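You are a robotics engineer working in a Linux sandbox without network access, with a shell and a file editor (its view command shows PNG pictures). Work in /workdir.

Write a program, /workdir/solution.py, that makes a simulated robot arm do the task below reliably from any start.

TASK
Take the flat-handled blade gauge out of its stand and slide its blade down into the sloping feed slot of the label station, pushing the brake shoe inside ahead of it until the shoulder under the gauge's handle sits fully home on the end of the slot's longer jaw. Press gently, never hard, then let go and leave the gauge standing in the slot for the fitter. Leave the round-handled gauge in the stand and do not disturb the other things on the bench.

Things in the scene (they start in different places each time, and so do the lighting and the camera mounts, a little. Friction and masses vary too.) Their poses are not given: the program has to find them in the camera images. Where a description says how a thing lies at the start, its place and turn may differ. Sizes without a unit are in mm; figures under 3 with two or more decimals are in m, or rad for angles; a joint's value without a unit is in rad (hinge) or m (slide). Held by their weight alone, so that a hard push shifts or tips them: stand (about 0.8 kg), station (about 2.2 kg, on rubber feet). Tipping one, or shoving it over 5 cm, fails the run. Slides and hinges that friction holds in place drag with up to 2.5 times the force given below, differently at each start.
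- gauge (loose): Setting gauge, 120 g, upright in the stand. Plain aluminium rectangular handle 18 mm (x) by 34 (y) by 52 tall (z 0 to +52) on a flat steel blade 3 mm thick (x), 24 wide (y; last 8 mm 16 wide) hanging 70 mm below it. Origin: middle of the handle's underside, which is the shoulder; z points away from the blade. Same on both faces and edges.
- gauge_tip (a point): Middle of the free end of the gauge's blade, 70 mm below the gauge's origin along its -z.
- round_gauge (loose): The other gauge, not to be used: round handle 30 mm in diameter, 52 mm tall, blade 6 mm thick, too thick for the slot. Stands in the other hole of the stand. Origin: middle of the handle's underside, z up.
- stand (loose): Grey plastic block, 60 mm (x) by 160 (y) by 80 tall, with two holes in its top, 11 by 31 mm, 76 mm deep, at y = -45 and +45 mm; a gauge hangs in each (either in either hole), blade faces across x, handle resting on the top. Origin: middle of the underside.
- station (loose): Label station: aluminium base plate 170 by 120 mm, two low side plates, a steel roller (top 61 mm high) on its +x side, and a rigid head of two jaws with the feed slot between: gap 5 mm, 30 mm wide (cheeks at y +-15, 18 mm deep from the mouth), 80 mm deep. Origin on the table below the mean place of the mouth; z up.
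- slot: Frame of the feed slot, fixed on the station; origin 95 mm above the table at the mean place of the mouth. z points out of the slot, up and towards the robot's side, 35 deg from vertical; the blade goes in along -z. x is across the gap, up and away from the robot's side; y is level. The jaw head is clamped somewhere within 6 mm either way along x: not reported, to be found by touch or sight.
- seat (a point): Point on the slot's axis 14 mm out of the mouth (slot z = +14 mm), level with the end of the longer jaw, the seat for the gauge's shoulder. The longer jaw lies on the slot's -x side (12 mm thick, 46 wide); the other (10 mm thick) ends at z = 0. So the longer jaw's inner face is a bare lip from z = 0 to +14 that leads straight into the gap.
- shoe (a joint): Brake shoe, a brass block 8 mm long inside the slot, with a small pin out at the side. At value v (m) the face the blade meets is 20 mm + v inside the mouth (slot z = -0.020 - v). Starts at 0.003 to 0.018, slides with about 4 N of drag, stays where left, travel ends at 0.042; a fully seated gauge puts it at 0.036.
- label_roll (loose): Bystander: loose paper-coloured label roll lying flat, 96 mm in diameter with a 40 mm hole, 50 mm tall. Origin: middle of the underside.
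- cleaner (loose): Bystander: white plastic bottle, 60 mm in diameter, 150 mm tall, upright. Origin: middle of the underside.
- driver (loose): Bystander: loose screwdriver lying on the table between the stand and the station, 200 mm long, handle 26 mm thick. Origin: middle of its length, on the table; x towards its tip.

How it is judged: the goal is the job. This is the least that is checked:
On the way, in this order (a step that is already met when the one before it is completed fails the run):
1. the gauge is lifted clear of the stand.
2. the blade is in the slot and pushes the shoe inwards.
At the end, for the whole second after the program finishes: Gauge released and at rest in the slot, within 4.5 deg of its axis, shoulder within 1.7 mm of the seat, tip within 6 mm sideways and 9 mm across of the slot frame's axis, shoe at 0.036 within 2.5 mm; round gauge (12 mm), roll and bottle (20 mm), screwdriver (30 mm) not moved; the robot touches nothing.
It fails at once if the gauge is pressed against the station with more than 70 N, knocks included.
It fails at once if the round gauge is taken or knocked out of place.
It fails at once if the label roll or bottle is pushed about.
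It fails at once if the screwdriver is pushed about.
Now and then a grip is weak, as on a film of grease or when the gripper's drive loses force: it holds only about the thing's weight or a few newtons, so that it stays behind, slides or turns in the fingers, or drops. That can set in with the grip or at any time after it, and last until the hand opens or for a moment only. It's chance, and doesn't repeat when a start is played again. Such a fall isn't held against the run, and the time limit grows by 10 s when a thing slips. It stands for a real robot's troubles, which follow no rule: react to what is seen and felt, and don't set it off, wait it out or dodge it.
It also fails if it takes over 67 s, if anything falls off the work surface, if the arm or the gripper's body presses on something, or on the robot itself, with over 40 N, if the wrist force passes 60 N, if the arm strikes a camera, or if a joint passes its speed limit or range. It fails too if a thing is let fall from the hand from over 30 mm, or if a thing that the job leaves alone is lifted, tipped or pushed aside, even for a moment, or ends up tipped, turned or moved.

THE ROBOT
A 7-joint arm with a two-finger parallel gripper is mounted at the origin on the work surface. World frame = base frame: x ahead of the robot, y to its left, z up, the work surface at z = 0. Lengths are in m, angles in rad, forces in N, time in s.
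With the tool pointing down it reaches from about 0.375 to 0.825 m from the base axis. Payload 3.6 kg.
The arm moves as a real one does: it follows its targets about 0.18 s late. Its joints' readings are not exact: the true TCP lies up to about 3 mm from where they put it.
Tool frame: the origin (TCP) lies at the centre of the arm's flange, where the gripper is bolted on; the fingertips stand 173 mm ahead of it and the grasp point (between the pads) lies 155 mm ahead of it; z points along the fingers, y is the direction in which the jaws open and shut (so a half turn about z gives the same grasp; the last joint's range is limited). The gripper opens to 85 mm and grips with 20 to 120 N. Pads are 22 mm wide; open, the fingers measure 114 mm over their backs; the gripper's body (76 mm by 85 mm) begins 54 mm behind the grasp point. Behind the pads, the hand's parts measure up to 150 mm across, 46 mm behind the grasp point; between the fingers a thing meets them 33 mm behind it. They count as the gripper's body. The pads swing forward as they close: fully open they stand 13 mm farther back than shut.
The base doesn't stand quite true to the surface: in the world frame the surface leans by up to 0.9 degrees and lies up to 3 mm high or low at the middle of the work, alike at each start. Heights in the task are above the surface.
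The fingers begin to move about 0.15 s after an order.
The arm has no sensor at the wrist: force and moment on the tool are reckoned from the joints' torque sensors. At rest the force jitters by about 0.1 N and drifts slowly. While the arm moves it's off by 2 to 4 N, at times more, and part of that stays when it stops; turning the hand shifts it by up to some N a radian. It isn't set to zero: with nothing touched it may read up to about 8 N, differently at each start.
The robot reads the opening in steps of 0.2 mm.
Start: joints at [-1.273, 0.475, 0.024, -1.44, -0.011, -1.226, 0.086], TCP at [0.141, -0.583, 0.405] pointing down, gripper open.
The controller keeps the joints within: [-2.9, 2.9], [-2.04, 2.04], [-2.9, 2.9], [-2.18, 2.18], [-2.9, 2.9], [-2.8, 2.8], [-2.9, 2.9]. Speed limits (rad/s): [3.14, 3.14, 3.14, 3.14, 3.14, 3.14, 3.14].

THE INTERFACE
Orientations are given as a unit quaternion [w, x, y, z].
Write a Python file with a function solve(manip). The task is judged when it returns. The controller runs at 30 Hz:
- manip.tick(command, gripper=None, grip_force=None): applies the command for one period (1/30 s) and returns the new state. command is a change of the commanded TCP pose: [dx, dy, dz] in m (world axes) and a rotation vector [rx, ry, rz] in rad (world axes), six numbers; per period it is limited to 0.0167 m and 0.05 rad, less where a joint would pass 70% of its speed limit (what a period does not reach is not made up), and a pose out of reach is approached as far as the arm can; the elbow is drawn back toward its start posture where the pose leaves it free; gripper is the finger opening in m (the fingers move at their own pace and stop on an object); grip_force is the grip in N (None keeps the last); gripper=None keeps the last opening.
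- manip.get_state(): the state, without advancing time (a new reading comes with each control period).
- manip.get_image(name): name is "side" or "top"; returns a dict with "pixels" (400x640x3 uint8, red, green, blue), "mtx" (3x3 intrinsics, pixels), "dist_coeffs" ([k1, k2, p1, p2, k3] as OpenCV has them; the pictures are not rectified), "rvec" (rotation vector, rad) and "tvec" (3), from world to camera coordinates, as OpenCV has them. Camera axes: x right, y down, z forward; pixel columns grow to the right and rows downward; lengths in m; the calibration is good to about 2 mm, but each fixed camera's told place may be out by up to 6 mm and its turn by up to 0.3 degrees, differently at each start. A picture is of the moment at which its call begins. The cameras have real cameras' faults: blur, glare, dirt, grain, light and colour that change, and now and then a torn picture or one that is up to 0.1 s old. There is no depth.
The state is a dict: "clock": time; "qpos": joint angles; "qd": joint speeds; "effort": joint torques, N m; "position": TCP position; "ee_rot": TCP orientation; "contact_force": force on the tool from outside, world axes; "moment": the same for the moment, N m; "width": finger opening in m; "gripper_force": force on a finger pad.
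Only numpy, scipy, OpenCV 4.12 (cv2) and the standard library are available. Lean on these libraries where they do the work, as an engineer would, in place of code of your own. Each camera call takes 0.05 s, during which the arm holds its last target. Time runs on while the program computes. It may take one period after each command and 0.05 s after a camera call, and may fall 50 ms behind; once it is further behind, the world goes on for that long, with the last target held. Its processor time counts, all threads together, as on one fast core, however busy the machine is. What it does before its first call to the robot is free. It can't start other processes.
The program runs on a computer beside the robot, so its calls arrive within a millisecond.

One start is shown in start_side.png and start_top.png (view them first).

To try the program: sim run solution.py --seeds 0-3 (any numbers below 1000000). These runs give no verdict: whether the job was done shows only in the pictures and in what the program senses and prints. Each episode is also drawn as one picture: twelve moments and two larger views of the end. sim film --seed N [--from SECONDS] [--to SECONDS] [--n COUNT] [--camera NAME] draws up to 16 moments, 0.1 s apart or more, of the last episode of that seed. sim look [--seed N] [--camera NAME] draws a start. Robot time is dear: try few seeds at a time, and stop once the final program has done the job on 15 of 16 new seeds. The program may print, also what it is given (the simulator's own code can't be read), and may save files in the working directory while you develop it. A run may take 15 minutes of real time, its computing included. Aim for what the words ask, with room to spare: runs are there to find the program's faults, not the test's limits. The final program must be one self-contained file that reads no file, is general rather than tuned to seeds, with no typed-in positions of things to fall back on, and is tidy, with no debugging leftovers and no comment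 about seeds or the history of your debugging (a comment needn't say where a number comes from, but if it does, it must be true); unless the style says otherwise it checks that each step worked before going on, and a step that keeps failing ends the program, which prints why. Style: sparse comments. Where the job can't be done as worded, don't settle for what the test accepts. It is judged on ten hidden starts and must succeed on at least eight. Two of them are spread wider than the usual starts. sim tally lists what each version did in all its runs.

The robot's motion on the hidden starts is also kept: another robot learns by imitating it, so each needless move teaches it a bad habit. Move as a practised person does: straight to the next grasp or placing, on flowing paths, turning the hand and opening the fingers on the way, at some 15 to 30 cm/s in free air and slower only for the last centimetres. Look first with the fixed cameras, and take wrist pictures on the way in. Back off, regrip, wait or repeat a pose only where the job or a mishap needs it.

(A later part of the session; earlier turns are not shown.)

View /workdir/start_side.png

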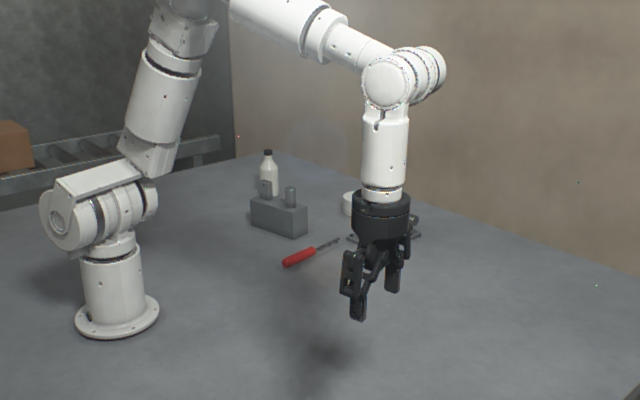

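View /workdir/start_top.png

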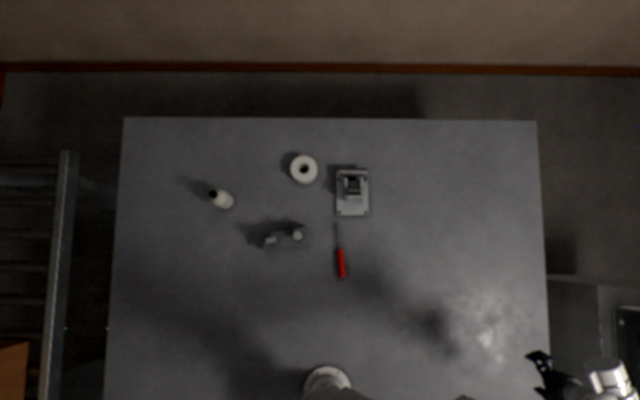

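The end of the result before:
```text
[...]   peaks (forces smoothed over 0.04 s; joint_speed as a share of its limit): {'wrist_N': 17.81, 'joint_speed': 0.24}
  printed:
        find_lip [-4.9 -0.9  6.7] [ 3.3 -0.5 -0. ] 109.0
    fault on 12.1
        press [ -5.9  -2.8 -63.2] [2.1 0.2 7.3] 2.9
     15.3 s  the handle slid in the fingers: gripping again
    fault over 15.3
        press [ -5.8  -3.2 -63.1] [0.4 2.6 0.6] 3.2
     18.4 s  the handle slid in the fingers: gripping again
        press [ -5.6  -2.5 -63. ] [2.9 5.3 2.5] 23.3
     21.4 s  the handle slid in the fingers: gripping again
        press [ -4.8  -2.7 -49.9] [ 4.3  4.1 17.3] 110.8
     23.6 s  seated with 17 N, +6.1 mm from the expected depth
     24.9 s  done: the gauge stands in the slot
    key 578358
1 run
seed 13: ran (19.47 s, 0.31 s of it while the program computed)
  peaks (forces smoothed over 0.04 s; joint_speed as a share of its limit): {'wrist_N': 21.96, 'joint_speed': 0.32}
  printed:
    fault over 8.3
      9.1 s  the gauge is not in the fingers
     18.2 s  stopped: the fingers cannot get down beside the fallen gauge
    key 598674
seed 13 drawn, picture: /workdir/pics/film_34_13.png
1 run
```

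```bash
cd /workdir && cat -n solution.py | sed -n 1,420p
```

```bash
cd /workdir && cat -n solution.py | sed -n 420,900p; cat fault.py
```

```text
     1	"""Move the flat gauge from its stand into the feed slot of the label station.
     2	
     3	The top camera finds the things, the side camera refines them against the hand, and the slot's lip and seat
     4	are found by touch. The gauge is held across its width with the hand pitched, since a hand in line with the
     5	slot would be too close to the robot's base.
     6	"""
     7	import itertools
     8	
     9	import cv2
    10	import numpy as np
    11	from scipy.spatial import ConvexHull
    12	from scipy.spatial.transform import Rotation
    13	
    14	cv2.setNumThreads(1)
    15	
    16	MM = 1e-3
    17	X, Y, Z = np.eye(3)
    18	IDENTITY = np.eye(4)
    19	inverse = np.linalg.inv
    20	
    21	
    22	# ---------------------------------------------------------------- geometry
    23	
    24	def pose(position=(0, 0, 0), rotvec=(0, 0, 0)):
    25	    """Homogeneous transform, or a stack of them."""
    26	    position, rotvec = np.broadcast_arrays(np.asarray(position, float), np.asarray(rotvec, float))
    27	    frame = np.zeros(position.shape[:-1] + (4, 4))
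    28	    frame[..., :3, :3] = Rotation.from_rotvec(rotvec.copy()).as_matrix()
    29	    frame[..., :3, 3] = position
    30	    frame[..., 3, 3] = 1
    31	    return frame
    32	
    33	
    34	def upright(places, height=0.0):
    35	    """Poses from rows of (x, y, yaw)."""
    36	    places = np.asarray(places)
    37	    return pose(places * [1, 1, 0] + height * Z, places[..., 2:] * Z)
    38	
    39	
    40	def shifted(frame, shifts, turns=0.0):
    41	    """The frame moved by world shifts and turned about its own z."""
    42	    frames = frame @ pose(np.zeros_like(shifts), np.multiply.outer(turns, Z))
    43	    frames[..., :3, 3] += shifts
    44	    return frames
    45	
    46	
    47	def apply(frame, points):
    48	    return points @ np.swapaxes(frame[..., :3, :3], -1, -2) + frame[..., None, :3, 3]
    49	
    50	
    51	def difference(goal, start):
    52	    return np.r_[goal[:3, 3] - start[:3, 3], Rotation.from_matrix(goal[:3, :3] @ start[:3, :3].T).as_rotvec()]
    53	
    54	
    55	def advanced(frame, change):
    56	    moved = pose(rotvec=change[3:]) @ frame
    57	    moved[:3, 3] = frame[:3, 3] + change[:3]
    58	    return moved
    59	
    60	
    61	def grid(*axes):
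    62	    return np.array(list(itertools.product(*axes)), float)
    63	
    64	
    65	class Solid:
    66	    """Convex body: its face planes, and its edges with the normals of the two faces at each."""
    67	
    68	    def __init__(self, corners):
    69	        hull = ConvexHull(corners)
    70	        self.planes = np.unique(hull.equations.round(7), axis=0)
    71	        ends, normals = [], []
    72	        for i, neighbours in enumerate(hull.neighbors):
    73	            for k, j in enumerate(neighbours):
    74	                pair = hull.equations[[i, j], :3]
    75	                if i < j and pair[0] @ pair[1] < 0.999:
    76	                    ends.append(corners[np.delete(hull.simplices[i], k)])
    77	                    normals.append(pair)
    78	        self.ends, self.normals = np.array(ends), np.array(normals)
    79	
    80	    def hides(self, points, eye):
    81	        depth = points @ self.planes[:, :3].T + self.planes[:, 3] + 0.3 * MM
    82	        rate = (eye - points) @ self.planes[:, :3].T
    83	        rate[np.abs(rate) < 1e-9] = 1e-9
    84	        t = -depth / rate
    85	        return np.where(rate < 0, t, 0).max(1).clip(0) < np.where(rate > 0, t, 1).min(1)
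    86	
    87	
    88	def box(x, y, z, frame=IDENTITY):
    89	    return Solid(apply(frame, grid(x, y, z) * MM))
    90	
    91	
    92	def cylinder(radius, z, frame=IDENTITY, sides=16):
    93	    angles = np.arange(sides) * 2 * np.pi / sides
    94	    corners = [(radius * np.cos(a), radius * np.sin(a), h) for a in angles for h in z]
    95	    return Solid(apply(frame, np.array(corners) * MM))
    96	
    97	
    98	# ---------------------------------------------------------------- models (solids in mm)
    99	# A part of a model is a solid, or (solid, shade) if it is lighter (+) or darker (-) than its background;
   100	# the size of the shade weights it. Sizes that the task does not give were measured in the pictures.
   101	
   102	SLOT = pose([0, 0, 95 * MM], np.radians([0, -35, 0]))
   103	SEAT, BLADE, HANDLE = 14 * MM, 70 * MM, 52 * MM
   104	STAND_HEIGHT, HOLE_PITCH = 80 * MM, 90 * MM
   105	
   106	JAWS = [box((-14.5, -2.5), (-23, 23), (-80, 14), SLOT), box((2.5, 12.5), (-21, 21), (-80, 0), SLOT)]
   107	STATION_BODY = [box((-69, 101), (-60, 60), (3, 10.5)),
   108	                box((-12.5, 62.5), (24, 30), (10.5, 70.5)), box((-12.5, 62.5), (-30, -24), (10.5, 70.5)),
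   109	                cylinder(15, (-52.5, 52.5), pose([82 * MM, 0, 46 * MM], np.pi / 2 * X))]
   110	SCREWS = [cylinder(4.5, (11, 14), pose([x * MM, y * MM, 0]), 6) for x in (-55, 69.5) for y in (-49.5, 49.5)]
   111	CLAMP_HOLES = [cylinder(4, (0, 2), pose([x * MM, -30 * MM, z * MM], np.pi / 2 * X), 6)
   112	               for x, z in ((24, 47), (37.5, 57))]
   113	STATION = STATION_BODY + [(screw, -4) for screw in SCREWS] + [(hole, -3) for hole in CLAMP_HOLES]
   114	STATION_FROM_ABOVE = [(box((-66.5, 98.5), (-57.5, 57.5), (10.5, 11)), 1),
   115	                      (box((12, 12.5), (-21, 21), (-60, 0), SLOT), -1),
   116	                      (box((76, 90), (-50, 50), (60, 60.5)), 1),
   117	                      (SCREWS[0], -1), (SCREWS[1], -1)]
   118	
   119	FLAT_HANDLE = box((-9, 9), (-17, 17), (0, 52))
   120	LYING = pose(9 * MM * Z, -np.pi / 2 * Y)
   121	LYING_GAUGE = [box((8.5, 9), (-17, 17), (0, 52), LYING), box((1, 1.5), (-12, 12), (-68, 0), LYING)]
   122	
   123	# The stand's frame is that of the flat gauge in it, with the round gauge on its +y side.
   124	BLOCK = box((-30, 30), (-35, 125), (-80, 0))
   125	ROUND_HANDLE = cylinder(15, (0, 52), pose(HOLE_PITCH * Y))
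   126	STAND = [BLOCK, FLAT_HANDLE, ROUND_HANDLE]
   127	DISC = cylinder(15, (51.5, 52), sides=12)
   128	HANDLE_TOPS = [(box((-9, 9), (-17, 17), (51.5, 52)), 3), (cylinder(15, (51.5, 52), pose(HOLE_PITCH * Y), 12), 3)]
   129	STAND_FROM_ABOVE = HANDLE_TOPS + [(box((-30, 30), (-35, 125), (-0.5, 0)), -0.5)]
   130	
   131	# The hand's frame is the tool frame moved to the grasp point.
   132	FLANGE = pose(-155 * MM * Z)
   133	HAND_BODY = cylinder(37.5, (0, 45), FLANGE)
   134	HAND_BULK = [cylinder(42, (-180, 2), FLANGE, 8), box((-30, 30), (-32, 32), (42, 80), FLANGE),
   135	             box((-19, 19), (-68, 68), (62, 105), FLANGE), box((-14, 14), (-50, 50), (105, 134), FLANGE)]
   136	BASE_RING = [(cylinder(81, (5, 5.5), sides=32), -1), (cylinder(67, (5, 5.5), sides=32), 1)]
   137	ARM_OVER_BASE = box((-200, 22), (-200, 200), (20, 21))
   138	
   139	
   140	def fingers(width):
   141	    half = width / 2 / MM
   142	    tip = 18 - 13 * (half / 42.5) ** 2.5
   143	    return [box((-11, 11), (side * half, side * (half + 8)), (tip - 45, tip)) for side in (1, -1)]
   144	
   145	
   146	# ---------------------------------------------------------------- vision
   147	
   148	WORK_X, WORK_Y = (0.33, 0.85), (-0.55, 0.55)
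   149	
   150	
   151	class View:
   152	    """The median of some pictures from one camera, with its calibration and brightness gradient."""
   153	
   154	    def __init__(self, shots, blur=0.7, background=None):
   155	        shot = shots[-1]
   156	        self.world = pose(np.ravel(shot["tvec"]), np.ravel(shot["rvec"]))
   157	        self.eye = inverse(self.world)[:3, 3]
   158	        self.mtx, self.dist = np.asarray(shot["mtx"]), np.asarray(shot["dist_coeffs"])
   159	        greys = [cv2.cvtColor(s["pixels"], cv2.COLOR_RGB2GRAY).astype(np.float32) for s in shots]
   160	        grey = greys[0] if len(greys) == 1 else np.median(greys, axis=0)
   161	        self.grey = cv2.GaussianBlur(grey * (128 / grey[::4, ::4].mean()), (0, 0), blur)
   162	        if background:
   163	            self.grey = 128 * (self.grey + 15) / (background.grey + 15)
   164	        self.gradient = cv2.merge([cv2.Scharr(self.grey, -1, *d, scale=1 / 32) for d in ((1, 0), (0, 1))])
   165	
   166	    def project(self, points, frame=IDENTITY):
   167	        """Pixel columns and rows; unlike cv2.projectPoints it takes a stack of frames at once."""
   168	        p = apply((self.world @ frame).astype(np.float32), np.asarray(points, np.float32))
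   169	        u, v = p[..., 0] / p[..., 2], p[..., 1] / p[..., 2]
   170	        r2 = u * u + v * v
   171	        stretch = 1 + r2 * (float(self.dist[0]) + r2 * float(self.dist[1]))
   172	        (fx, _, cx), (_, fy, cy) = self.mtx[:2].tolist()
   173	        return fx * stretch * u + cx, fy * stretch * v + cy
   174	
   175	    def on_level(self, pixels, height):
   176	        rays = cv2.undistortPoints(np.asarray(pixels, float).reshape(-1, 1, 2), self.mtx, self.dist)[:, 0]
   177	        rays = np.c_[rays, np.ones(len(rays))] @ self.world[:3, :3]
   178	        return self.eye + rays * (height - self.eye[2]) / rays[:, 2:]
   179	
   180	
   181	class Outline:
   182	    """Points along the edges of a model that a view shows, grouped into short strokes.
   183	
   184	    Screens are (solids, frame) pairs that may hide it.
   185	    """
   186	
   187	    def __init__(self, view, parts, frame, screens=(), spacing=3 * MM, stroke=8):
   188	        self.view = view
   189	        parts = [part if isinstance(part, tuple) else (part, 0) for part in parts]
   190	        eye = apply(inverse(frame), view.eye[None])[0]
   191	        ends, shades, centres = [], [], []
   192	        for solid, shade in parts:
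   193	            facing = np.einsum("efk,ek->ef", solid.normals, eye - solid.ends[:, 0]) > 0
   194	            crease = facing.all(1) & (np.prod(solid.normals, axis=1).sum(1) < 0.7) & (shade == 0)
   195	            shown = solid.ends[(facing.sum(1) == 1) | crease]
   196	            ends.extend(shown)
   197	            shades += [shade] * len(shown)
   198	            centres += [solid.ends.mean((0, 1))] * len(shown)
   199	        ends = np.array(ends)
   200	        pixels = np.stack(view.project(ends, frame), -1)
   201	        along = pixels[:, 1] - pixels[:, 0]
   202	        length = np.linalg.norm(along, axis=1) + 1e-6
   203	        normals = along[:, ::-1] * [1, -1] / length[:, None]
   204	        inward = np.stack(view.project(centres, frame), -1) - pixels[:, 0]
   205	        normals[(normals * inward).sum(1) < 0] *= -1
   206	
   207	        counts = np.ceil(length * np.linalg.norm(eye) / view.mtx[0, 0] / spacing).astype(int)
   208	        edge = np.repeat(np.arange(len(ends)), counts)
   209	        share = (np.arange(len(edge)) - (np.cumsum(counts) - counts)[edge] + 0.5) / counts[edge]
   210	        points = ends[edge, 0] + share[:, None] * (ends[edge, 1] - ends[edge, 0])
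   211	        strokes = edge * 100 + (share * np.ceil(counts / stroke)[edge]).astype(int)
   212	        seen = length[edge] > 0.5
   213	        for solids, other in [([solid for solid, _ in parts], frame), *screens]:
   214	            back = inverse(other)
   215	            local, other_eye = apply(back @ frame, points), apply(back, view.eye[None])[0]
   216	            for solid in solids:
   217	                seen &= ~solid.hides(local, other_eye)
   218	
   219	        edge, self.points = edge[seen], points[seen]
   220	        self.normals = normals[edge].astype(np.float32)
   221	        _, self.starts, self.sizes = np.unique(strokes[seen], return_index=True, return_counts=True)
   222	        self.shades = np.array(shades)[edge[self.starts]]
   223	        weights = (length / counts)[edge[self.starts]] * self.sizes * np.where(self.shades, np.abs(self.shades), 1)
   224	        self.weights = weights / max(weights.sum(), 1e-9)
   225	
   226	    def score(self, frames, interpolation=cv2.INTER_CUBIC):
   227	        """Mean contrast of the strokes, for each of a stack of poses."""
   228	        if not len(self.points):
   229	            return np.zeros(len(frames))
   230	        u, v = self.view.project(self.points, frames)
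   231	        nu, nv = self.normals.T
   232	
   233	        def contrast(offset):
   234	            g = cv2.remap(self.view.gradient, u + offset * nu, v + offset * nv, interpolation)
   235	            return np.add.reduceat(g[..., 0] * nu + g[..., 1] * nv, self.starts, axis=1) / self.sizes
   236	
   237	        centre = contrast(0)
   238	        values = centre * np.sign(self.shades)
   239	        if not self.shades.all():
   240	            # An edge may show as a step or as a line of highlight, so look to both sides of it.
   241	            either = np.sqrt((contrast(-0.9) ** 2 + centre ** 2 + contrast(0.9) ** 2) / 3)
   242	            values = np.where(self.shades, values, either)
   243	        return (np.where(values < 0, -0.5, 1) * np.log1p(np.abs(values) / 3)) @ self.weights
   244	
   245	
   246	def climb(score, start, steps, rounds):
   247	    """Pattern search with shrinking steps, scoring all neighbours at once; the best parameters and their score."""
   248	    best, steps = np.array(start, float), np.array(steps, float)
   249	    pattern = grid(*[(0, -1, 1)] * len(best))
   250	    for _ in range(4 * rounds):
   251	        trials = best + pattern * steps
   252	        values = score(trials)
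   253	        k = values.argmax()
   254	        best = trials[k]
   255	        if k == 0:
   256	            steps /= 2
   257	            rounds -= 1
   258	            if not rounds:
   259	                break
   260	    return best, values[k]
   261	
   262	
   263	def search(view, parts, spots, offsets, yaws, height, proofs=(), allowed=None):
   264	    """The best (x, y, yaw) of a thing whose origin lies at one of the offsets from one of the spots, and its score.
   265	
   266	    The leading candidates are refined and also judged by the weakest of the proofs, which are further models.
   267	    """
   268	    found = []
   269	    for yaw in yaws:
   270	        turned = offsets @ pose(rotvec=yaw * Z)[:2, :2].T
   271	        places = np.c_[(spots[:, None] + turned).reshape(-1, 2), np.full(len(spots) * len(offsets), yaw)]
   272	        outline = Outline(view, parts, upright([*view.eye[:2], yaw], height), spacing=12 * MM, stroke=3)
   273	        values = outline.score(upright(places, height), cv2.INTER_LINEAR)
   274	        if allowed:
   275	            values[~allowed(places)] = -1
   276	        found += [(values[k], places[k]) for k in np.argsort(-values)[:6]]
   277	    starts, refined = [], []
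   278	    for _, start in sorted(found, key=lambda f: -f[0]):
   279	        if len(starts) < 5 and all((np.abs(start - other) > [12 * MM, 12 * MM, 0.2]).any() for other in starts):
   280	            starts.append(start)
   281	            outline = Outline(view, parts, upright(start, height), spacing=5 * MM, stroke=5)
   282	            place, score = climb(lambda q: outline.score(upright(q, height)), start, [3 * MM, 3 * MM, 0.04], 4)
   283	            frame = upright(place, height)
   284	            proof = min((Outline(view, model, frame).score(frame[None])[0] for model in proofs), default=score)
   285	            refined.append((place, (score + proof) / 2))
   286	    return max(refined, key=lambda f: f[1])
   287	
   288	
   289	def busy_spots(view, x_range, y_range, height, share):
   290	    """The given share of the places in a region that have the most detail around them."""
   291	    places = grid(np.arange(*x_range, 7 * MM), np.arange(*y_range, 7 * MM), [height])
   292	    detail = cv2.GaussianBlur(np.abs(cv2.Laplacian(cv2.GaussianBlur(view.grey, (0, 0), 1.2), -1)) ** 0.5, (0, 0), 8)
   293	    busy = cv2.remap(detail, *view.project(places[None]), cv2.INTER_LINEAR)[0]
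   294	    return places[busy >= np.quantile(busy, 1 - share), :2]
   295	
   296	
   297	def light_spots(view, height, count):
   298	    log = np.log(view.grey + 15)
   299	    response = cv2.GaussianBlur(log, (0, 0), 2.5) - cv2.GaussianBlur(log, (0, 0), 4)
   300	    rows, columns = np.nonzero((response == cv2.dilate(response, np.ones((7, 7)))) & (response > 0.002))
   301	    spots = view.on_level(np.c_[columns, rows][np.argsort(-response[rows, columns])], height)[:, :2]
   302	    low, high = np.transpose([WORK_X, WORK_Y])
   303	    return spots[((spots > low) & (spots < high)).all(1)][:count]
   304	
   305	
   306	def find_station(top):
   307	    spots = busy_spots(top, WORK_X, WORK_Y, 30 * MM, 0.25)
   308	    yaws = np.radians(np.arange(-42, 43, 6))
   309	    place, score = search(top, STATION_FROM_ABOVE, spots, np.array([[-25 * MM, 0]]), yaws, 0.0, [STATION + JAWS])
   310	    return upright(place), score
   311	
   312	
   313	def handle_top(top, place):
   314	    """Centre and elongation of an ellipse fitted to the top of a handle."""
   315	    def frames(q):
   316	        stretch = np.c_[q[:, 2:], np.ones((len(q), 2))]
   317	        return upright(np.c_[q[:, :2], np.full(len(q), place[2])], STAND_HEIGHT) * stretch[:, None]
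   318	
   319	    outline = Outline(top, [(DISC, 1)], upright(place, STAND_HEIGHT))
   320	    q, _ = climb(lambda q: outline.score(frames(q)), [*place[:2], 0.9, 1.1], [2 * MM, 2 * MM, 0.1, 0.1], 4)
   321	    return q[:2], q[3] / q[2]
   322	
   323	
   324	def find_stand(top, station):
   325	    """The stand's frame, its score, and how much more oblong the flat handle looks than the other."""
   326	    def off_station(places):
   327	        handles = apply(inverse(station) @ upright(places), np.outer([0, HOLE_PITCH], Y))
   328	        return (np.abs(handles[..., :2] - [16 * MM, 0]) > [0.105, 0.08]).any(-1).all(-1)
   329	
   330	    spots = light_spots(top, STAND_HEIGHT + HANDLE, 40)
   331	    yaws = np.radians(np.arange(-50, 51, 5))
   332	    place, score = search(top, STAND_FROM_ABOVE, spots, grid([-3, 0, 3], [-3, 0, 3]) * MM, np.r_[yaws, yaws + np.pi],
   333	                          STAND_HEIGHT, [[part] for part in HANDLE_TOPS], off_station)
   334	    other = np.r_[apply(upright(place), HOLE_PITCH * Y[None])[0, :2], place[2]]
   335	    (disc, least), (flat, most) = sorted((handle_top(top, p) for p in (place, other)), key=lambda f: f[1])
   336	    yaw = np.arctan2(*(disc - flat)[::-1]) - np.pi / 2
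   337	    return upright([*flat, yaw], STAND_HEIGHT), score, most / least
   338	
   339	
   340	def find_fallen(change, near, bench):
   341	    """The frame of the gauge lying on the bench, in a view of what has changed there, and its score."""
   342	    spots = busy_spots(change, near[0] + np.array([-0.22, 0.22]), near[1] + np.array([-0.22, 0.22]), bench, 0.2)
   343	    place, score = search(change, LYING_GAUGE, spots, np.zeros((1, 2)), np.radians(np.arange(0, 360, 10)), bench,
   344	                          [[part] for part in LYING_GAUGE])
   345	    return upright(place, bench) @ LYING, score
   346	
   347	
   348	def base_offset(top):
   349	    """How far from the origin the robot's base appears: the top camera's error."""
   350	    rings = [Outline(top, [ring], IDENTITY, [([ARM_OVER_BASE], IDENTITY)]) for ring in BASE_RING]
   351	
   352	    def score(q):
   353	        return sum(ring.score(pose(np.c_[q, np.zeros(len(q))])) for ring in rings)
   354	
   355	    trials = grid(*[np.arange(-16, 17, 2) * MM] * 2)
   356	    return np.r_[climb(score, trials[score(trials).argmax()], [MM, MM], 3)[0], 0]
   357	
   358	
   359	def align(view, parts, frame, screens, turn=0.0):
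   360	    """Fit a model by shifting it across the line of sight and, if asked, turning it."""
   361	    across = np.linalg.svd((frame[:3, 3] - view.eye)[None])[2][1:]
   362	
   363	    def frames(q):
   364	        return shifted(frame, q[..., :2] @ across, q[..., 2] if turn else 0.0)
   365	
   366	    span = np.arange(-16, 17, 2) * MM
   367	    trials = grid(span, span, (-turn, 0, turn)) if turn else grid(span, span)
   368	    coarse = Outline(view, parts, frame, screens, spacing=7 * MM, stroke=4)
   369	    start = trials[coarse.score(frames(trials), cv2.INTER_LINEAR).argmax()]
   370	    outline = Outline(view, parts, frames(start), screens)
   371	    best, score = climb(lambda q: outline.score(frames(q)), start, [MM, MM, 0.012][:len(start)], 3)
   372	    return frames(best), score
   373	
   374	
   375	def sight_line(view, point, sigma):
   376	    """A sighting as (point, information matrix): it says nothing along the ray."""
   377	    ray = (point - view.eye) / np.linalg.norm(point - view.eye)
   378	    return point, (np.eye(3) - np.outer(ray, ray)) / sigma ** 2
   379	
   380	
   381	def level(height, sigma):
   382	    return height * Z, np.outer(Z, Z) / sigma ** 2
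   383	
   384	
   385	def fuse(*sightings):
   386	    return np.linalg.solve(sum(w for _, w in sightings), sum(w @ p for p, w in sightings))
   387	
   388	
   389	class SideLook:
   390	    """A side picture, with the camera's error taken from where the hand appears in it."""
   391	
   392	    def __init__(self, shot, hand, width, held):
   393	        self.view = View([shot])
   394	        shape = [*fingers(width), HAND_BODY]
   395	        screens = [(HAND_BULK, hand)] + ([] if held is None else [([FLAT_HANDLE], hand @ held)])
   396	        self.hand, _ = align(self.view, [(solid, -1) for solid in shape], hand, screens)
   397	        self.error = self.hand[:3, 3] - hand[:3, 3]
   398	        self.screens = [(shape + HAND_BULK, self.hand)]
   399	
   400	    def locate(self, parts, frame, screens):
   401	        """The shift and turn that take the frame to where the model is seen, and the score, in one row."""
   402	        screens = self.screens + [(solids, shifted(other, self.error)) for solids, other in screens]
   403	        expected = shifted(frame, self.error)
   404	        found, score = align(self.view, parts, expected, screens, turn=0.03)
   405	        return np.r_[difference(found, expected)[[0, 1, 2, 5]], score]
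   406	
   407	    def slip(self, held):
   408	        """How far the gauge has slid out of and swung down in the fingers: zeros unless plainly so."""
   409	        eye = apply(inverse(self.hand @ held), self.view.eye[None])[0]
   410	        aside = np.cross(eye, Z) / np.linalg.norm(eye[:2])
   411	        aside *= np.abs(aside) @ [1.5 * MM, 12 * MM, 0] + 6 * MM
   412	        axis = np.outer(np.arange(-68, -20, 6) * MM, Z)
   413	        beyond = np.outer([-75 * MM, -80 * MM, -85 * MM], Z)
   414	        pivot = pose(inverse(held)[:3, 3])
   415	        log = np.log(self.view.grey + 15)
   416	
   417	        def darkness(trials):
   418	            frames = self.hand @ held @ pivot @ pose(-trials[:, :1] * Z, trials[:, 1:] * Y) @ inverse(pivot)
   419	            blade, left, right, past = (cv2.remap(log, *self.view.project(points, frames), cv2.INTER_LINEAR)
   420	                                        for points in (axis, axis + aside, axis - aside, beyond))
```

```text
   420	                                        for points in (axis, axis + aside, axis - aside, beyond))
   421	            flanks = np.tanh(5 * (np.minimum(left, right) - blade)).mean(1)
   422	            return flanks + 0.5 * np.tanh(5 * (past.mean(1) - blade[:, :3].mean(1)))
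   423	
   424	        unmoved = darkness(grid(np.arange(-6, 7, 2) * MM, np.arange(-0.06, 0.07, 0.02))).max()
   425	        trials = grid(np.arange(0, 37, 2) * MM, np.arange(-0.06, 0.65, 0.02))
   426	        values = darkness(trials)
   427	        return trials[values.argmax()] if values.max() > max(unmoved + 0.35, 0.8) else np.zeros(2)
   428	
   429	
   430	# ---------------------------------------------------------------- motion
   431	
   432	RATE = 30
   433	LAG = 0.18
   434	TURN_SPEED = 0.9
   435	FIRM_GRIP, LIGHT_GRIP = 110, 20
   436	
   437	
   438	class Arm:
   439	    """Moves the hand's frame by smooth strokes; strokes that overlap in time add up to one flowing path."""
   440	
   441	    def __init__(self, manip):
   442	        self.manip = manip
   443	        self.opening, self.grip_force = None, FIRM_GRIP
   444	        self.queue = np.zeros((0, 6))
   445	        self.hands, self.forces = [], []
   446	        self.read(manip.get_state())
   447	        self.targets = [self.hand] * RATE
   448	
   449	    def read(self, state):
   450	        self.state, self.width = state, state["width"]
   451	        turn = Rotation.from_quat(state["ee_rot"], scalar_first=True)
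   452	        self.hands.append(pose(state["position"], turn.as_rotvec()) @ inverse(FLANGE))
   453	        self.forces.append(np.array(state["contact_force"]))
   454	
   455	    @property
   456	    def hand(self):
   457	        return self.hands[-1]
   458	
   459	    @property
   460	    def target(self):
   461	        return self.targets[-1]
   462	
   463	    @property
   464	    def lead(self):
   465	        return (self.target - self.hand)[:3, 3]
   466	
   467	    def force(self, periods=2):
   468	        return np.mean(self.forces[-periods:], axis=0)
   469	
   470	    def velocity(self):
   471	        return (self.hand - self.hands[-4])[:3, 3] * RATE / 3
   472	
   473	    def tick(self, shift=(0, 0, 0)):
   474	        change = np.r_[shift, 0, 0, 0] + self.queue[:1].sum(0)
   475	        self.queue = self.queue[1:]
   476	        self.targets.append(advanced(self.target, change))
   477	        command = difference(self.target @ FLANGE, self.targets[-2] @ FLANGE)
   478	        self.read(self.manip.tick(command, gripper=self.opening, grip_force=self.grip_force))
   479	
   480	    def move(self, goal, speed=0.28, ramp=0.5, bow=(0, 0, 0)):
   481	        """Start a stroke that makes the path end at the goal; bow bends it aside at half way."""
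   482	        change = difference(goal, advanced(self.target, self.queue.sum(0)))
   483	        duration = max(np.linalg.norm(change[:3]) / speed, np.linalg.norm(change[3:]) / TURN_SPEED)
   484	        pace = np.convolve(np.ones(int(duration * RATE) + 1), np.hanning(int(ramp * RATE) + 2)[1:-1])
   485	        share = np.r_[0, np.cumsum(pace)] / pace.sum()
   486	        stroke = np.diff(np.outer(share, change) + np.outer(4 * share * (1 - share), np.r_[bow, 0, 0, 0]), axis=0)
   487	        self.queue = np.pad(self.queue, ((0, max(len(stroke) - len(self.queue), 0)), (0, 0)))
   488	        self.queue[:len(stroke)] += stroke
   489	
   490	    def travel(self, goal, rise):
   491	        """Start a long stroke, on an arc that keeps away from the robot's base."""
   492	        start, end = self.target[:2, 3], goal[:2, 3]
   493	        middle = (start + end) / 2
   494	        radius = (np.linalg.norm(start) + np.linalg.norm(end)) / 2
   495	        self.move(goal, ramp=0.7, bow=[*0.5 * middle * (radius / np.linalg.norm(middle) - 1), rise])
   496	
   497	    def run(self, until_left=0.0, unless=lambda: False):
   498	        """Follow the strokes until so many seconds of them are left; False if cut short."""
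   499	        while len(self.queue) > until_left * RATE:
   500	            self.tick()
   501	            if unless():
   502	                self.halt()
   503	                return False
   504	        return True
   505	
   506	    def wait(self, duration, until=lambda: False):
   507	        for _ in range(round(duration * RATE)):
   508	            if until():
   509	                break
   510	            self.tick()
   511	
   512	    def halt(self):
   513	        """Drop the strokes and take back what the lagging arm has yet to carry out."""
   514	        self.queue = self.queue[:0]
   515	        self.move(self.targets[-round(LAG * RATE)], speed=0.4, ramp=1 / RATE)
   516	        self.run()
   517	
   518	
   519	# ---------------------------------------------------------------- the job
   520	
   521	OPEN = 58 * MM
   522	TOP_OFFSET = np.array([-4.5, 1.0, 0]) * MM  # from the top camera's places to the arm's, measured by touch
   523	SHOULDER, WRIST = 0.248 * Z, np.array([0, 0, -0.298, 1])
   524	EASY_REACH = 0.45, 0.85
   525	# Places of the blade's tip in the slot's frame.
   526	LIP_START, LIP_MEAN, LIP_END, LIP_HEIGHT = 14 * MM, -1 * MM, -12 * MM, 7 * MM
   527	HOME = SEAT - BLADE
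   528	
   529	
   530	class Failure(Exception):
   531	    """The job cannot go on."""
   532	
   533	
   534	class Dropped(Exception):
   535	    """The gauge is not in the fingers."""
   536	
   537	
   538	def grip(pitch, at=(0, 0, 32 * MM)):
   539	    """The hand's frame in the gauge's: jaws across the handle's width, wrist leaning to the gauge's +x."""
   540	    return pose(at, pitch * Y) @ pose(rotvec=np.pi * X)
   541	
   542	
   543	def bench_grip(pitch):
   544	    """A grip on the lying gauge with the fingertips just clear of the bench."""
   545	    return grip(pitch, np.array([17 * np.sin(pitch) + 11 * np.cos(pitch) - 7, 0, 35]) * MM)
   546	
   547	
   548	def overreach(hand):
   549	    distance = np.linalg.norm((hand @ WRIST)[:3] - SHOULDER)
   550	    return max(EASY_REACH[0] - distance, distance - EASY_REACH[1], 0)
   551	
   552	
   553	def facing_out(frame):
   554	    return frame if frame[0, 0] > 0 else frame @ pose(rotvec=np.pi * Z)
   555	
   556	
   557	class Job:
   558	    def __init__(self, manip):
   559	        self.manip = manip
   560	        self.arm = Arm(manip)
   561	        self.held = None  # the gauge's frame in the hand's
   562	        self.rest_force = self.arm.force()
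   563	
   564	    def say(self, message):
   565	        print(f"{self.arm.state['clock']:5.1f} s  {message}")
   566	
   567	    @property
   568	    def slot(self):
   569	        return self.station @ SLOT
   570	
   571	    def tip(self):
   572	        return (inverse(self.slot) @ self.arm.hand @ self.held @ pose(-BLADE * Z))[:3, 3]
   573	
   574	    def hand_for_tip(self, x, z):
   575	        return self.slot @ pose([x, 0, z + BLADE]) @ inverse(self.held)
   576	
   577	    def load(self, periods=2):
   578	        """Contact force along the slot's axes."""
   579	        return (self.arm.force(periods) - self.rest_force) @ self.slot[:3, :3]
   580	
   581	    def check_grip(self):
   582	        if self.held is not None and self.arm.width < 24 * MM:
   583	            self.arm.halt()
   584	            raise Dropped
   585	
   586	    def bumped(self, limit=15):
   587	        self.check_grip()
   588	        return np.linalg.norm(self.arm.force(3) - self.rest_force) > limit
   589	
   590	    # -- looking
   591	
   592	    def top_view(self, background=None):
   593	        return View([self.manip.get_image("top") for _ in range(3)], 0.5, background)
   594	
   595	    def glances(self, measure):
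   596	        """The median of a measurement in three side pictures, so that a torn or stale one is outvoted."""
   597	        results = []
   598	        for _ in range(3):
   599	            look = SideLook(self.manip.get_image("side"), self.arm.hand, self.arm.width, self.held)
   600	            self.arm.tick()
   601	            results.append(measure(look))
   602	            self.arm.tick()
   603	        return np.median(results, axis=0), look.view
   604	
   605	    def survey(self):
   606	        for _ in range(3):
   607	            self.top = self.top_view()
   608	            station, self.station_score = find_station(self.top)
   609	            stand, self.stand_score, oblong = find_stand(self.top, station)
   610	            if self.station_score > 0.3 and self.stand_score > 0.6 and oblong > 1.15:
   611	                break
   612	        else:
   613	            raise Failure("the stand and the station cannot be made out")
   614	        self.top_shift = TOP_OFFSET - base_offset(self.top)
   615	        self.station = self.station_from_top = shifted(station, self.top_shift)
   616	        self.stand = self.stand_from_top = shifted(stand, self.top_shift)
   617	
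   618	    def refine_stand(self):
   619	        rough = self.stand_from_top
   620	        fit, side = self.glances(lambda look: look.locate(STAND, rough, [(STATION_BODY, self.station)]))
   621	        self.side_shift, turn, score = fit[:3], fit[3], fit[4]
   622	        if score + self.stand_score < 1.9:
   623	            raise Failure("the side camera does not confirm the stand")
   624	        place = fuse(sight_line(self.top, rough[:3, 3], 2.5 * MM),
   625	                     sight_line(side, rough[:3, 3] + self.side_shift, 1.2 * MM), level(STAND_HEIGHT, 4 * MM))
   626	        self.stand = shifted(rough, place - rough[:3, 3], turn)
   627	        self.bench = place[2] - STAND_HEIGHT
   628	
   629	    def refine_station(self):
   630	        """Returns how far the gauge has slid and swung in the fingers."""
   631	        rough = self.station_from_top
   632	        screens = [(JAWS, rough), ([BLOCK, ROUND_HANDLE], self.stand)]
   633	        fit, side = self.glances(lambda look: np.r_[look.locate(STATION, rough, screens), look.slip(self.held)])
   634	        turn, score, slide, swing = fit[3:]
   635	        if score + self.station_score < 1.6:
   636	            raise Failure("the side camera does not confirm the station")
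   637	        shift = np.clip(fit[:3], self.side_shift - 7 * MM, self.side_shift + 7 * MM)
   638	        place = fuse(sight_line(self.top, rough[:3, 3], 2.5 * MM), sight_line(side, rough[:3, 3] + shift, 1.5 * MM),
   639	                     level(self.bench, 2.5 * MM))
   640	        self.station = shifted(rough, place - rough[:3, 3], turn / 2)
   641	        return slide, swing
   642	
   643	    # -- picking
   644	
   645	    def easiest(self, gauge, make_grip, pitches, preferred):
   646	        """The grip that keeps both the pick and the insertion well within the arm's reach."""
   647	        places = [gauge, shifted(gauge, 0.11 * Z), self.slot @ pose(SEAT * Z), self.slot @ pose(0.12 * Z)]
   648	        strain, pitch = min((max(overreach(place @ make_grip(p)) for place in places) + 0.01 * abs(p - preferred), p)
   649	                            for p in np.radians(pitches))
   650	        if strain > 0.05:
   651	            raise Failure("no grip on the gauge reaches both it and the slot")
   652	        return make_grip(pitch)
   653	
   654	    def open_fingers(self, opening=OPEN):
   655	        self.arm.opening = opening
   656	        self.arm.wait(1.0, until=lambda: self.arm.width > 41 * MM)
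   657	
   658	    def close_fingers(self):
   659	        """Grip the flat handle firmly; returns the hand's frame as the pads met it."""
   660	        arm = self.arm
   661	        for _ in range(3):
   662	            arm.opening, arm.grip_force = 0.0, FIRM_GRIP
   663	            arm.wait(1.0, until=lambda: arm.state["gripper_force"] > 5 or arm.width < 24 * MM)
   664	            hand = arm.hand
   665	            arm.wait(0.3, until=lambda: arm.state["gripper_force"] > 60)
   666	            if arm.width < 24 * MM:
   667	                raise Dropped
   668	            if arm.width < 31 * MM:
   669	                self.open_fingers()
   670	                raise Failure("what the fingers met is not the flat handle")
   671	            if arm.state["gripper_force"] > 60:
   672	                return hand
   673	            self.say("the grip is weak: gripping again")
   674	            self.open_fingers(44 * MM)
   675	        raise Failure("the gripper does not build up force")
   676	
   677	    def grasp_and_lift(self, gauge, hold, height):
   678	        arm = self.arm
   679	        arm.wait(0.6, until=lambda: np.linalg.norm(arm.lead[:2]) < 2 * MM)
   680	        offset = (hold @ inverse(self.close_fingers()) @ gauge)[:3, 3]
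   681	        self.held = inverse(hold) @ pose(offset * [1, 0, 1])
   682	        arm.move(shifted(arm.target, height * Z), speed=0.22, ramp=0.4)
   683	        if not arm.run(until_left=0.4, unless=lambda: self.bumped(30)):
   684	            raise Failure("the gauge cannot be lifted")
   685	
   686	    def pick_from_stand(self):
   687	        arm = self.arm
   688	        hold = self.easiest(facing_out(self.stand), grip, range(43), 0.35)
   689	        arm.opening = OPEN
   690	        arm.travel(shifted(facing_out(self.stand) @ hold, 75 * MM * Z), rise=10 * MM)
   691	        arm.run(until_left=0.3)
   692	        arm.move(shifted(facing_out(self.stand) @ hold, 50 * MM * Z), speed=0.05, ramp=0.4)
   693	        arm.wait(0.2)
   694	        self.refine_stand()
   695	        self.rest_force = arm.force(10)
   696	        arm.move(facing_out(self.stand) @ hold, speed=0.1, ramp=0.4)
   697	        if not arm.run(unless=self.bumped):
   698	            raise Failure("the fingers met something above the gauge")
   699	        self.grasp_and_lift(facing_out(self.stand), hold, 0.165)
   700	
   701	    def pick_from_bench(self):
   702	        arm = self.arm
   703	        lost_at = arm.hand[:3, 3]
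   704	        arm.opening = OPEN
   705	        arm.move(shifted(arm.target, max(0.24 - lost_at[2], 0) * Z))
   706	        arm.run(until_left=0.3)
   707	        bearing = np.arctan2(lost_at[1], lost_at[0])
   708	        bearing -= np.copysign(0.85, bearing + 0.15)
   709	        arm.travel(pose(rotvec=bearing * Z) @ pose([0.46, 0, 0.24], np.pi * X), rise=0)
   710	        arm.run()
   711	        gauge, score = find_fallen(self.top_view(background=self.top), lost_at, self.bench)
   712	        if score < 0.8:
   713	            raise Failure("the fallen gauge is not seen lying flat on the bench")
   714	        gauge = shifted(gauge, self.top_shift)
   715	        if -gauge[:2, 2] @ gauge[:2, 3] < np.cos(2.6) * np.linalg.norm(gauge[:2, 3]):
   716	            raise Failure("the fallen gauge points at the robot, beyond the last joint's range")
   717	        hold = self.easiest(gauge, bench_grip, range(45, 86), 1.1)
   718	
   719	        # Turn outward first, so that the shortest turn to the grip stays within the last joint's range.
   720	        hand = gauge @ hold
   721	        outward = pose(hand[:3, 3]) @ pose(rotvec=np.arctan2(hand[1, 3], hand[0, 3]) * Z) @ pose(rotvec=np.pi * X)
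   722	        arm.travel(shifted(outward, 0.22 * Z), rise=0)
   723	        arm.run()
   724	        arm.move(shifted(hand, 0.19 * Z))
   725	        arm.run(until_left=0.2)
   726	        self.rest_force = arm.force(10)
   727	        arm.move(shifted(hand, 20 * MM * Z), speed=0.2)
   728	        clear = arm.run(unless=self.bumped)
   729	        self.rest_force = arm.force(6)
   730	        arm.move(shifted(hand, -14 * MM * Z), speed=0.025, ramp=0.3)
   731	        if not clear or arm.run(unless=lambda: self.bumped(7)) or arm.hand[2, 3] > hand[2, 3] + 4 * MM:
   732	            raise Failure("the fingers cannot get down beside the fallen gauge")
   733	        touched = arm.hand[2, 3]
   734	        gauge = shifted(gauge, (touched + 5 * MM - hand[2, 3]) * Z)
   735	        arm.move(gauge @ hold, speed=0.03, ramp=0.2)
   736	        arm.run()
   737	        arm.wait(0.5, until=lambda: arm.hand[2, 3] > touched + 3.5 * MM)
   738	        self.grasp_and_lift(gauge, hold, 0.22)
   739	        arm.run()
   740	        arm.move(pose(arm.target[:3, 3] - hand[:3, 3]) @ outward)
   741	        arm.run(unless=self.check_grip)
   742	
   743	    # -- inserting
   744	
   745	    def carry_to_slot(self):
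   746	        arm = self.arm
   747	        arm.travel(self.hand_for_tip(LIP_START, 60 * MM), rise=15 * MM)
   748	        if not arm.run(until_left=0.3, unless=self.bumped):
   749	            raise Failure("the gauge met something on the way to the station")
   750	        arm.move(self.hand_for_tip(LIP_START, 40 * MM), speed=0.04, ramp=0.4)
   751	        arm.wait(0.2)
   752	
   753	    def slide(self, velocity):
   754	        self.arm.tick(self.slot[:3, :3] @ velocity / RATE)
   755	        self.check_grip()
   756	
   757	    def relax(self, preload=(0, 0, 0)):
   758	        """Put the target where the hand really is, or a little off that along the slot's axes."""
   759	        self.arm.tick(self.slot[:3, :3] @ preload - self.arm.lead)
   760	
   761	    def reckon_depth(self, z):
   762	        """The tip is known by touch to be at this height in the slot's frame."""
   763	        self.held = self.held @ pose((z - self.tip()[2]) * Z)
   764	
   765	    def find_lip(self, swing):
   766	        """Lower the tip in front of the longer jaw and bring it across; True if it is felt to touch.
   767	
   768	        A gauge that has swung down is held lightly, and the lip turns it straight again.
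   769	        """
   770	        arm = self.arm
   771	        radius = inverse(self.held)[2, 3] + BLADE
   772	        behind, above = radius * np.sin(swing), radius * (1 - np.cos(swing))
   773	        self.rest_force = arm.force(10)
   774	        if swing:
   775	            arm.move(self.hand_for_tip(LIP_START + behind, 40 * MM), speed=0.1, ramp=0.4)
   776	            arm.run(until_left=0.1)
   777	        for _ in range(3):
   778	            arm.move(self.hand_for_tip(LIP_START + behind, LIP_HEIGHT - above), speed=0.06, ramp=0.4)
   779	            arm.wait(2.0, until=lambda: self.load()[2] > 8 or self.tip()[2] < LIP_HEIGHT - above + 5 * MM)
   780	            if self.load()[2] <= 8:
   781	                break
   782	            arm.halt()
   783	            self.say("the tip met the shorter jaw")
   784	            self.reckon_depth(-above)
   785	            self.relax([0, 0, 3 * MM])
   786	            arm.wait(0.4, until=lambda: self.load()[2] < 4)
   787	        else:
   788	            raise Failure("the tip cannot be brought in front of the lip")
   789	
   790	        arm.grip_force = LIGHT_GRIP if swing else FIRM_GRIP
   791	        self.rest_force = arm.force(10)
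   792	        speed = 18 * MM
   793	        for period in range(6 * RATE):
   794	            out = self.tip()[0] - LIP_MEAN
   795	            if out < LIP_END - LIP_MEAN:
   796	                return False
   797	            push, _, up = self.load()
   798	            stalled = period > 14 and -arm.velocity() @ self.slot[:3, 0] < 0.3 * speed
   799	            if push - 0.6 * max(up, 0) > (9 if swing else 2.2 if stalled else 5):
   800	                across = self.slot[:3, 0]
   801	                arm.tick(-across * (arm.lead @ across + 1.5 * MM))
   802	                return True
   803	            rise = speed * out / radius if 0 < out < behind else 0
   804	            self.slide([-speed * min((period + 1) / 5, 1), 0, rise + 4 * MM * max(up - 3.5, 0)])
   805	        raise Failure("the tip makes no headway towards the lip")
   806	
   807	    def press(self, depth):
   808	        """Feed the blade down, yielding sideways; True on a firm stop, False if the tip got to the depth."""
   809	        arm = self.arm
   810	        speed = 0.0
   811	        for _ in range(12 * RATE):
   812	            z, load = self.tip()[2], self.load()
   813	            limit = 10 if z > -14 * MM else 17 if z > HOME + 12 * MM else np.clip(self.load(12)[2] + 5, 13, 17)
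   814	            if self.load(1)[2] > limit:
   815	                arm.halt()
   816	                arm.wait(0.1)
   817	                if self.load()[2] > limit - 2:
   818	                    return True
   819	                speed = 0.0
   820	            if z < depth:
   821	                return False
   822	            wanted = 22 * MM if z > -10 * MM else 35 * MM if z > HOME + 14 * MM else 9 * MM
   823	            speed += np.clip(wanted - speed, -5 * MM, 5 * MM)
   824	            least = [1 if z > -2 * MM else -2.5, -2.5]
   825	            give = 2.5 * MM * (load[:2] - np.clip(load[:2], least, [3, 2.5]))
   826	            self.slide([*np.clip(give, -12 * MM, 12 * MM), -speed])
   827	        raise Failure("the blade makes no headway in the slot")
   828	
   829	    def edge_along(self, y):
   830	        """Move the tip along the slot's width; False if a cheek stops it."""
   831	        side, resting = np.sign(y - self.tip()[1]), self.load(4)[1]
   832	        for _ in range(3 * RATE):
   833	            if side * (y - self.tip()[1]) < 2 * MM:
   834	                return True
   835	            if side * (resting - self.load()[1]) > 6 + max(side * resting, 0):
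   836	                return False
   837	            self.slide([0, side * 14 * MM, 0])
   838	        return False
   839	
   840	    def sidestep(self, y):
   841	        """Ease off and try another place along the slot's width, or its middle once a cheek is felt."""
   842	        self.relax([-1 * MM, 0, 2.5 * MM])
   843	        self.arm.wait(0.25)
   844	        if not self.edge_along(y):
   845	            cheek = self.tip()[1]
   846	            self.relax([-1 * MM, 0, 0])
   847	            self.edge_along(cheek - np.copysign(7 * MM, y - cheek))
   848	        self.relax([-1 * MM, 0, 0])
   849	
   850	    def enter_slot(self, swing):
   851	        arm = self.arm
   852	        for _ in range(2):
   853	            if self.find_lip(swing):
   854	                return
   855	            self.say("no lip felt: the gauge yields in the fingers or passed above it")
   856	            if not self.press(-4 * MM) or self.tip()[2] < 1 * MM:
   857	                arm.move(shifted(arm.target, self.slot[:3, 0] * (LIP_MEAN - self.tip()[0])), speed=0.04, ramp=0.2)
   858	                return
   859	            self.reckon_depth(SEAT)
   860	            for x in (self.tip()[0], LIP_START):
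   861	                arm.move(self.hand_for_tip(x, SEAT + 8 * MM), speed=0.06, ramp=0.3)
   862	                arm.run()
   863	        raise Failure("the slot's lip cannot be found")
   864	
   865	    def push_home(self):
   866	        """Push until the shoulder is felt to land where the seat is expected."""
   867	        arm = self.arm
   868	        sidesteps, regrips = [5 * MM, -5 * MM, 10 * MM, -10 * MM], 3
   869	        while True:
   870	            stopped = arm.grip_force == LIGHT_GRIP and self.press(-20 * MM)
   871	            if not stopped:
   872	                arm.grip_force = FIRM_GRIP
   873	                stopped = self.press(HOME - 7 * MM)
   874	            short = self.tip()[2] - HOME
   875	            if stopped and short > 12 * MM:
   876	                if not sidesteps:
   877	                    raise Failure("the blade does not go into the slot")
   878	                self.say(f"the blade is caught {short / MM:.0f} mm short of home")
   879	                self.sidestep(sidesteps.pop(0))
   880	            elif stopped and short > -6 * MM:
   881	                self.say(f"seated with {self.load()[2]:.0f} N, {short / MM:+.1f} mm from the expected depth")
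   882	                return
   883	            elif regrips:
   884	                regrips -= 1
   885	                self.say("the handle slid in the fingers: gripping again")
   886	                self.relax()
   887	                self.open_fingers(48 * MM)
   888	                arm.move(shifted(arm.target, self.slot[:3, 2] * (6 * MM - short)), speed=0.04, ramp=0.3)
   889	                arm.run()
   890	                arm.wait(0.3)
   891	                self.close_fingers()
   892	            else:
   893	                raise Failure("the gauge keeps sliding in the fingers")
   894	
   895	    def insert(self):
   896	        slide, swing = self.refine_station()
   897	        self.check_grip()
   898	        if slide or swing:
   899	            self.say(f"the gauge has slid {slide / MM:.0f} mm and swung {np.degrees(swing):.0f} deg in the fingers")
   900	            self.held = self.held @ pose(-slide * Z)
import sys; sys.path.insert(0,'/workdir')
import solution as S, numpy as np
from rec import Rec
np.set_printoptions(precision=1,suppress=True)
class Faulty(Rec):
    """Emulates a weak grip by holding the fingers at the opening that gives a small pad force."""
    def __init__(s,m,when,delay,force,length): super().__init__(m); s.p=when,delay,force,length; s.t0=None; s.w=None; s.over=False
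    def tick(s,c,gripper=None,grip_force=None):
        when,delay,force,length=s.p; st=s.m.get_state()
        if s.t0 is None and s.tag==when: s.t0=st['clock']+delay
        if s.t0 is not None and not s.over and st['clock']>=s.t0:
            if gripper>.03 or st['clock']>s.t0+length: s.over=True; print('fault over',round(st['clock'],1))
            elif force==0: gripper=.045
            else:
                f=st['gripper_force']
                if s.w is None: s.w=.03385; s.k=0; print('fault on',round(st['clock'],1))
                s.k+=1
                if s.k>7: s.w+=np.clip((f-force)*1.2e-6,-4e-6,2e-5)
                gripper=s.w
                if s.k>20 and f==0 and st['width']>.03: s.z=getattr(s,'z',0)+1
                if getattr(s,'z',0)>4: gripper=0
        return super().tick(c,gripper=gripper,grip_force=grip_force)
def run(m,*p,dy=0,dz=0):
    m=Faulty(m,*p); j=S.Job(m)
    for name in ('survey','pick_from_stand','pick_from_bench','grasp_and_lift','carry_to_slot','refine_stand','refine_station','find_lip','press','sidestep','let_go'):
        def w(*a,f=getattr(j,name),name=name,**k):
            old=m.tag; m.tag={'refine_stand':'pre','refine_station':'hover'}.get(name,name)
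            try: return f(*a,**k)
            finally:
                m.tag=old
                if name=='refine_station':
                    m.notes.update(slot=j.slot,held=j.held,G=S.inverse(j.held)); j.station=S.shifted(j.station,j.slot[:3,:3]@[0,dy,dz])
                if name in('find_lip','press'): print('   ',name,j.tip()*1e3,j.load(),round(j.arm.state['gripper_force'],1))
        setattr(j,name,w)
    try: j.run()
    except S.Failure as f: j.arm.halt(); j.say(f'stopped: {f}')
    finally: m.save()
```

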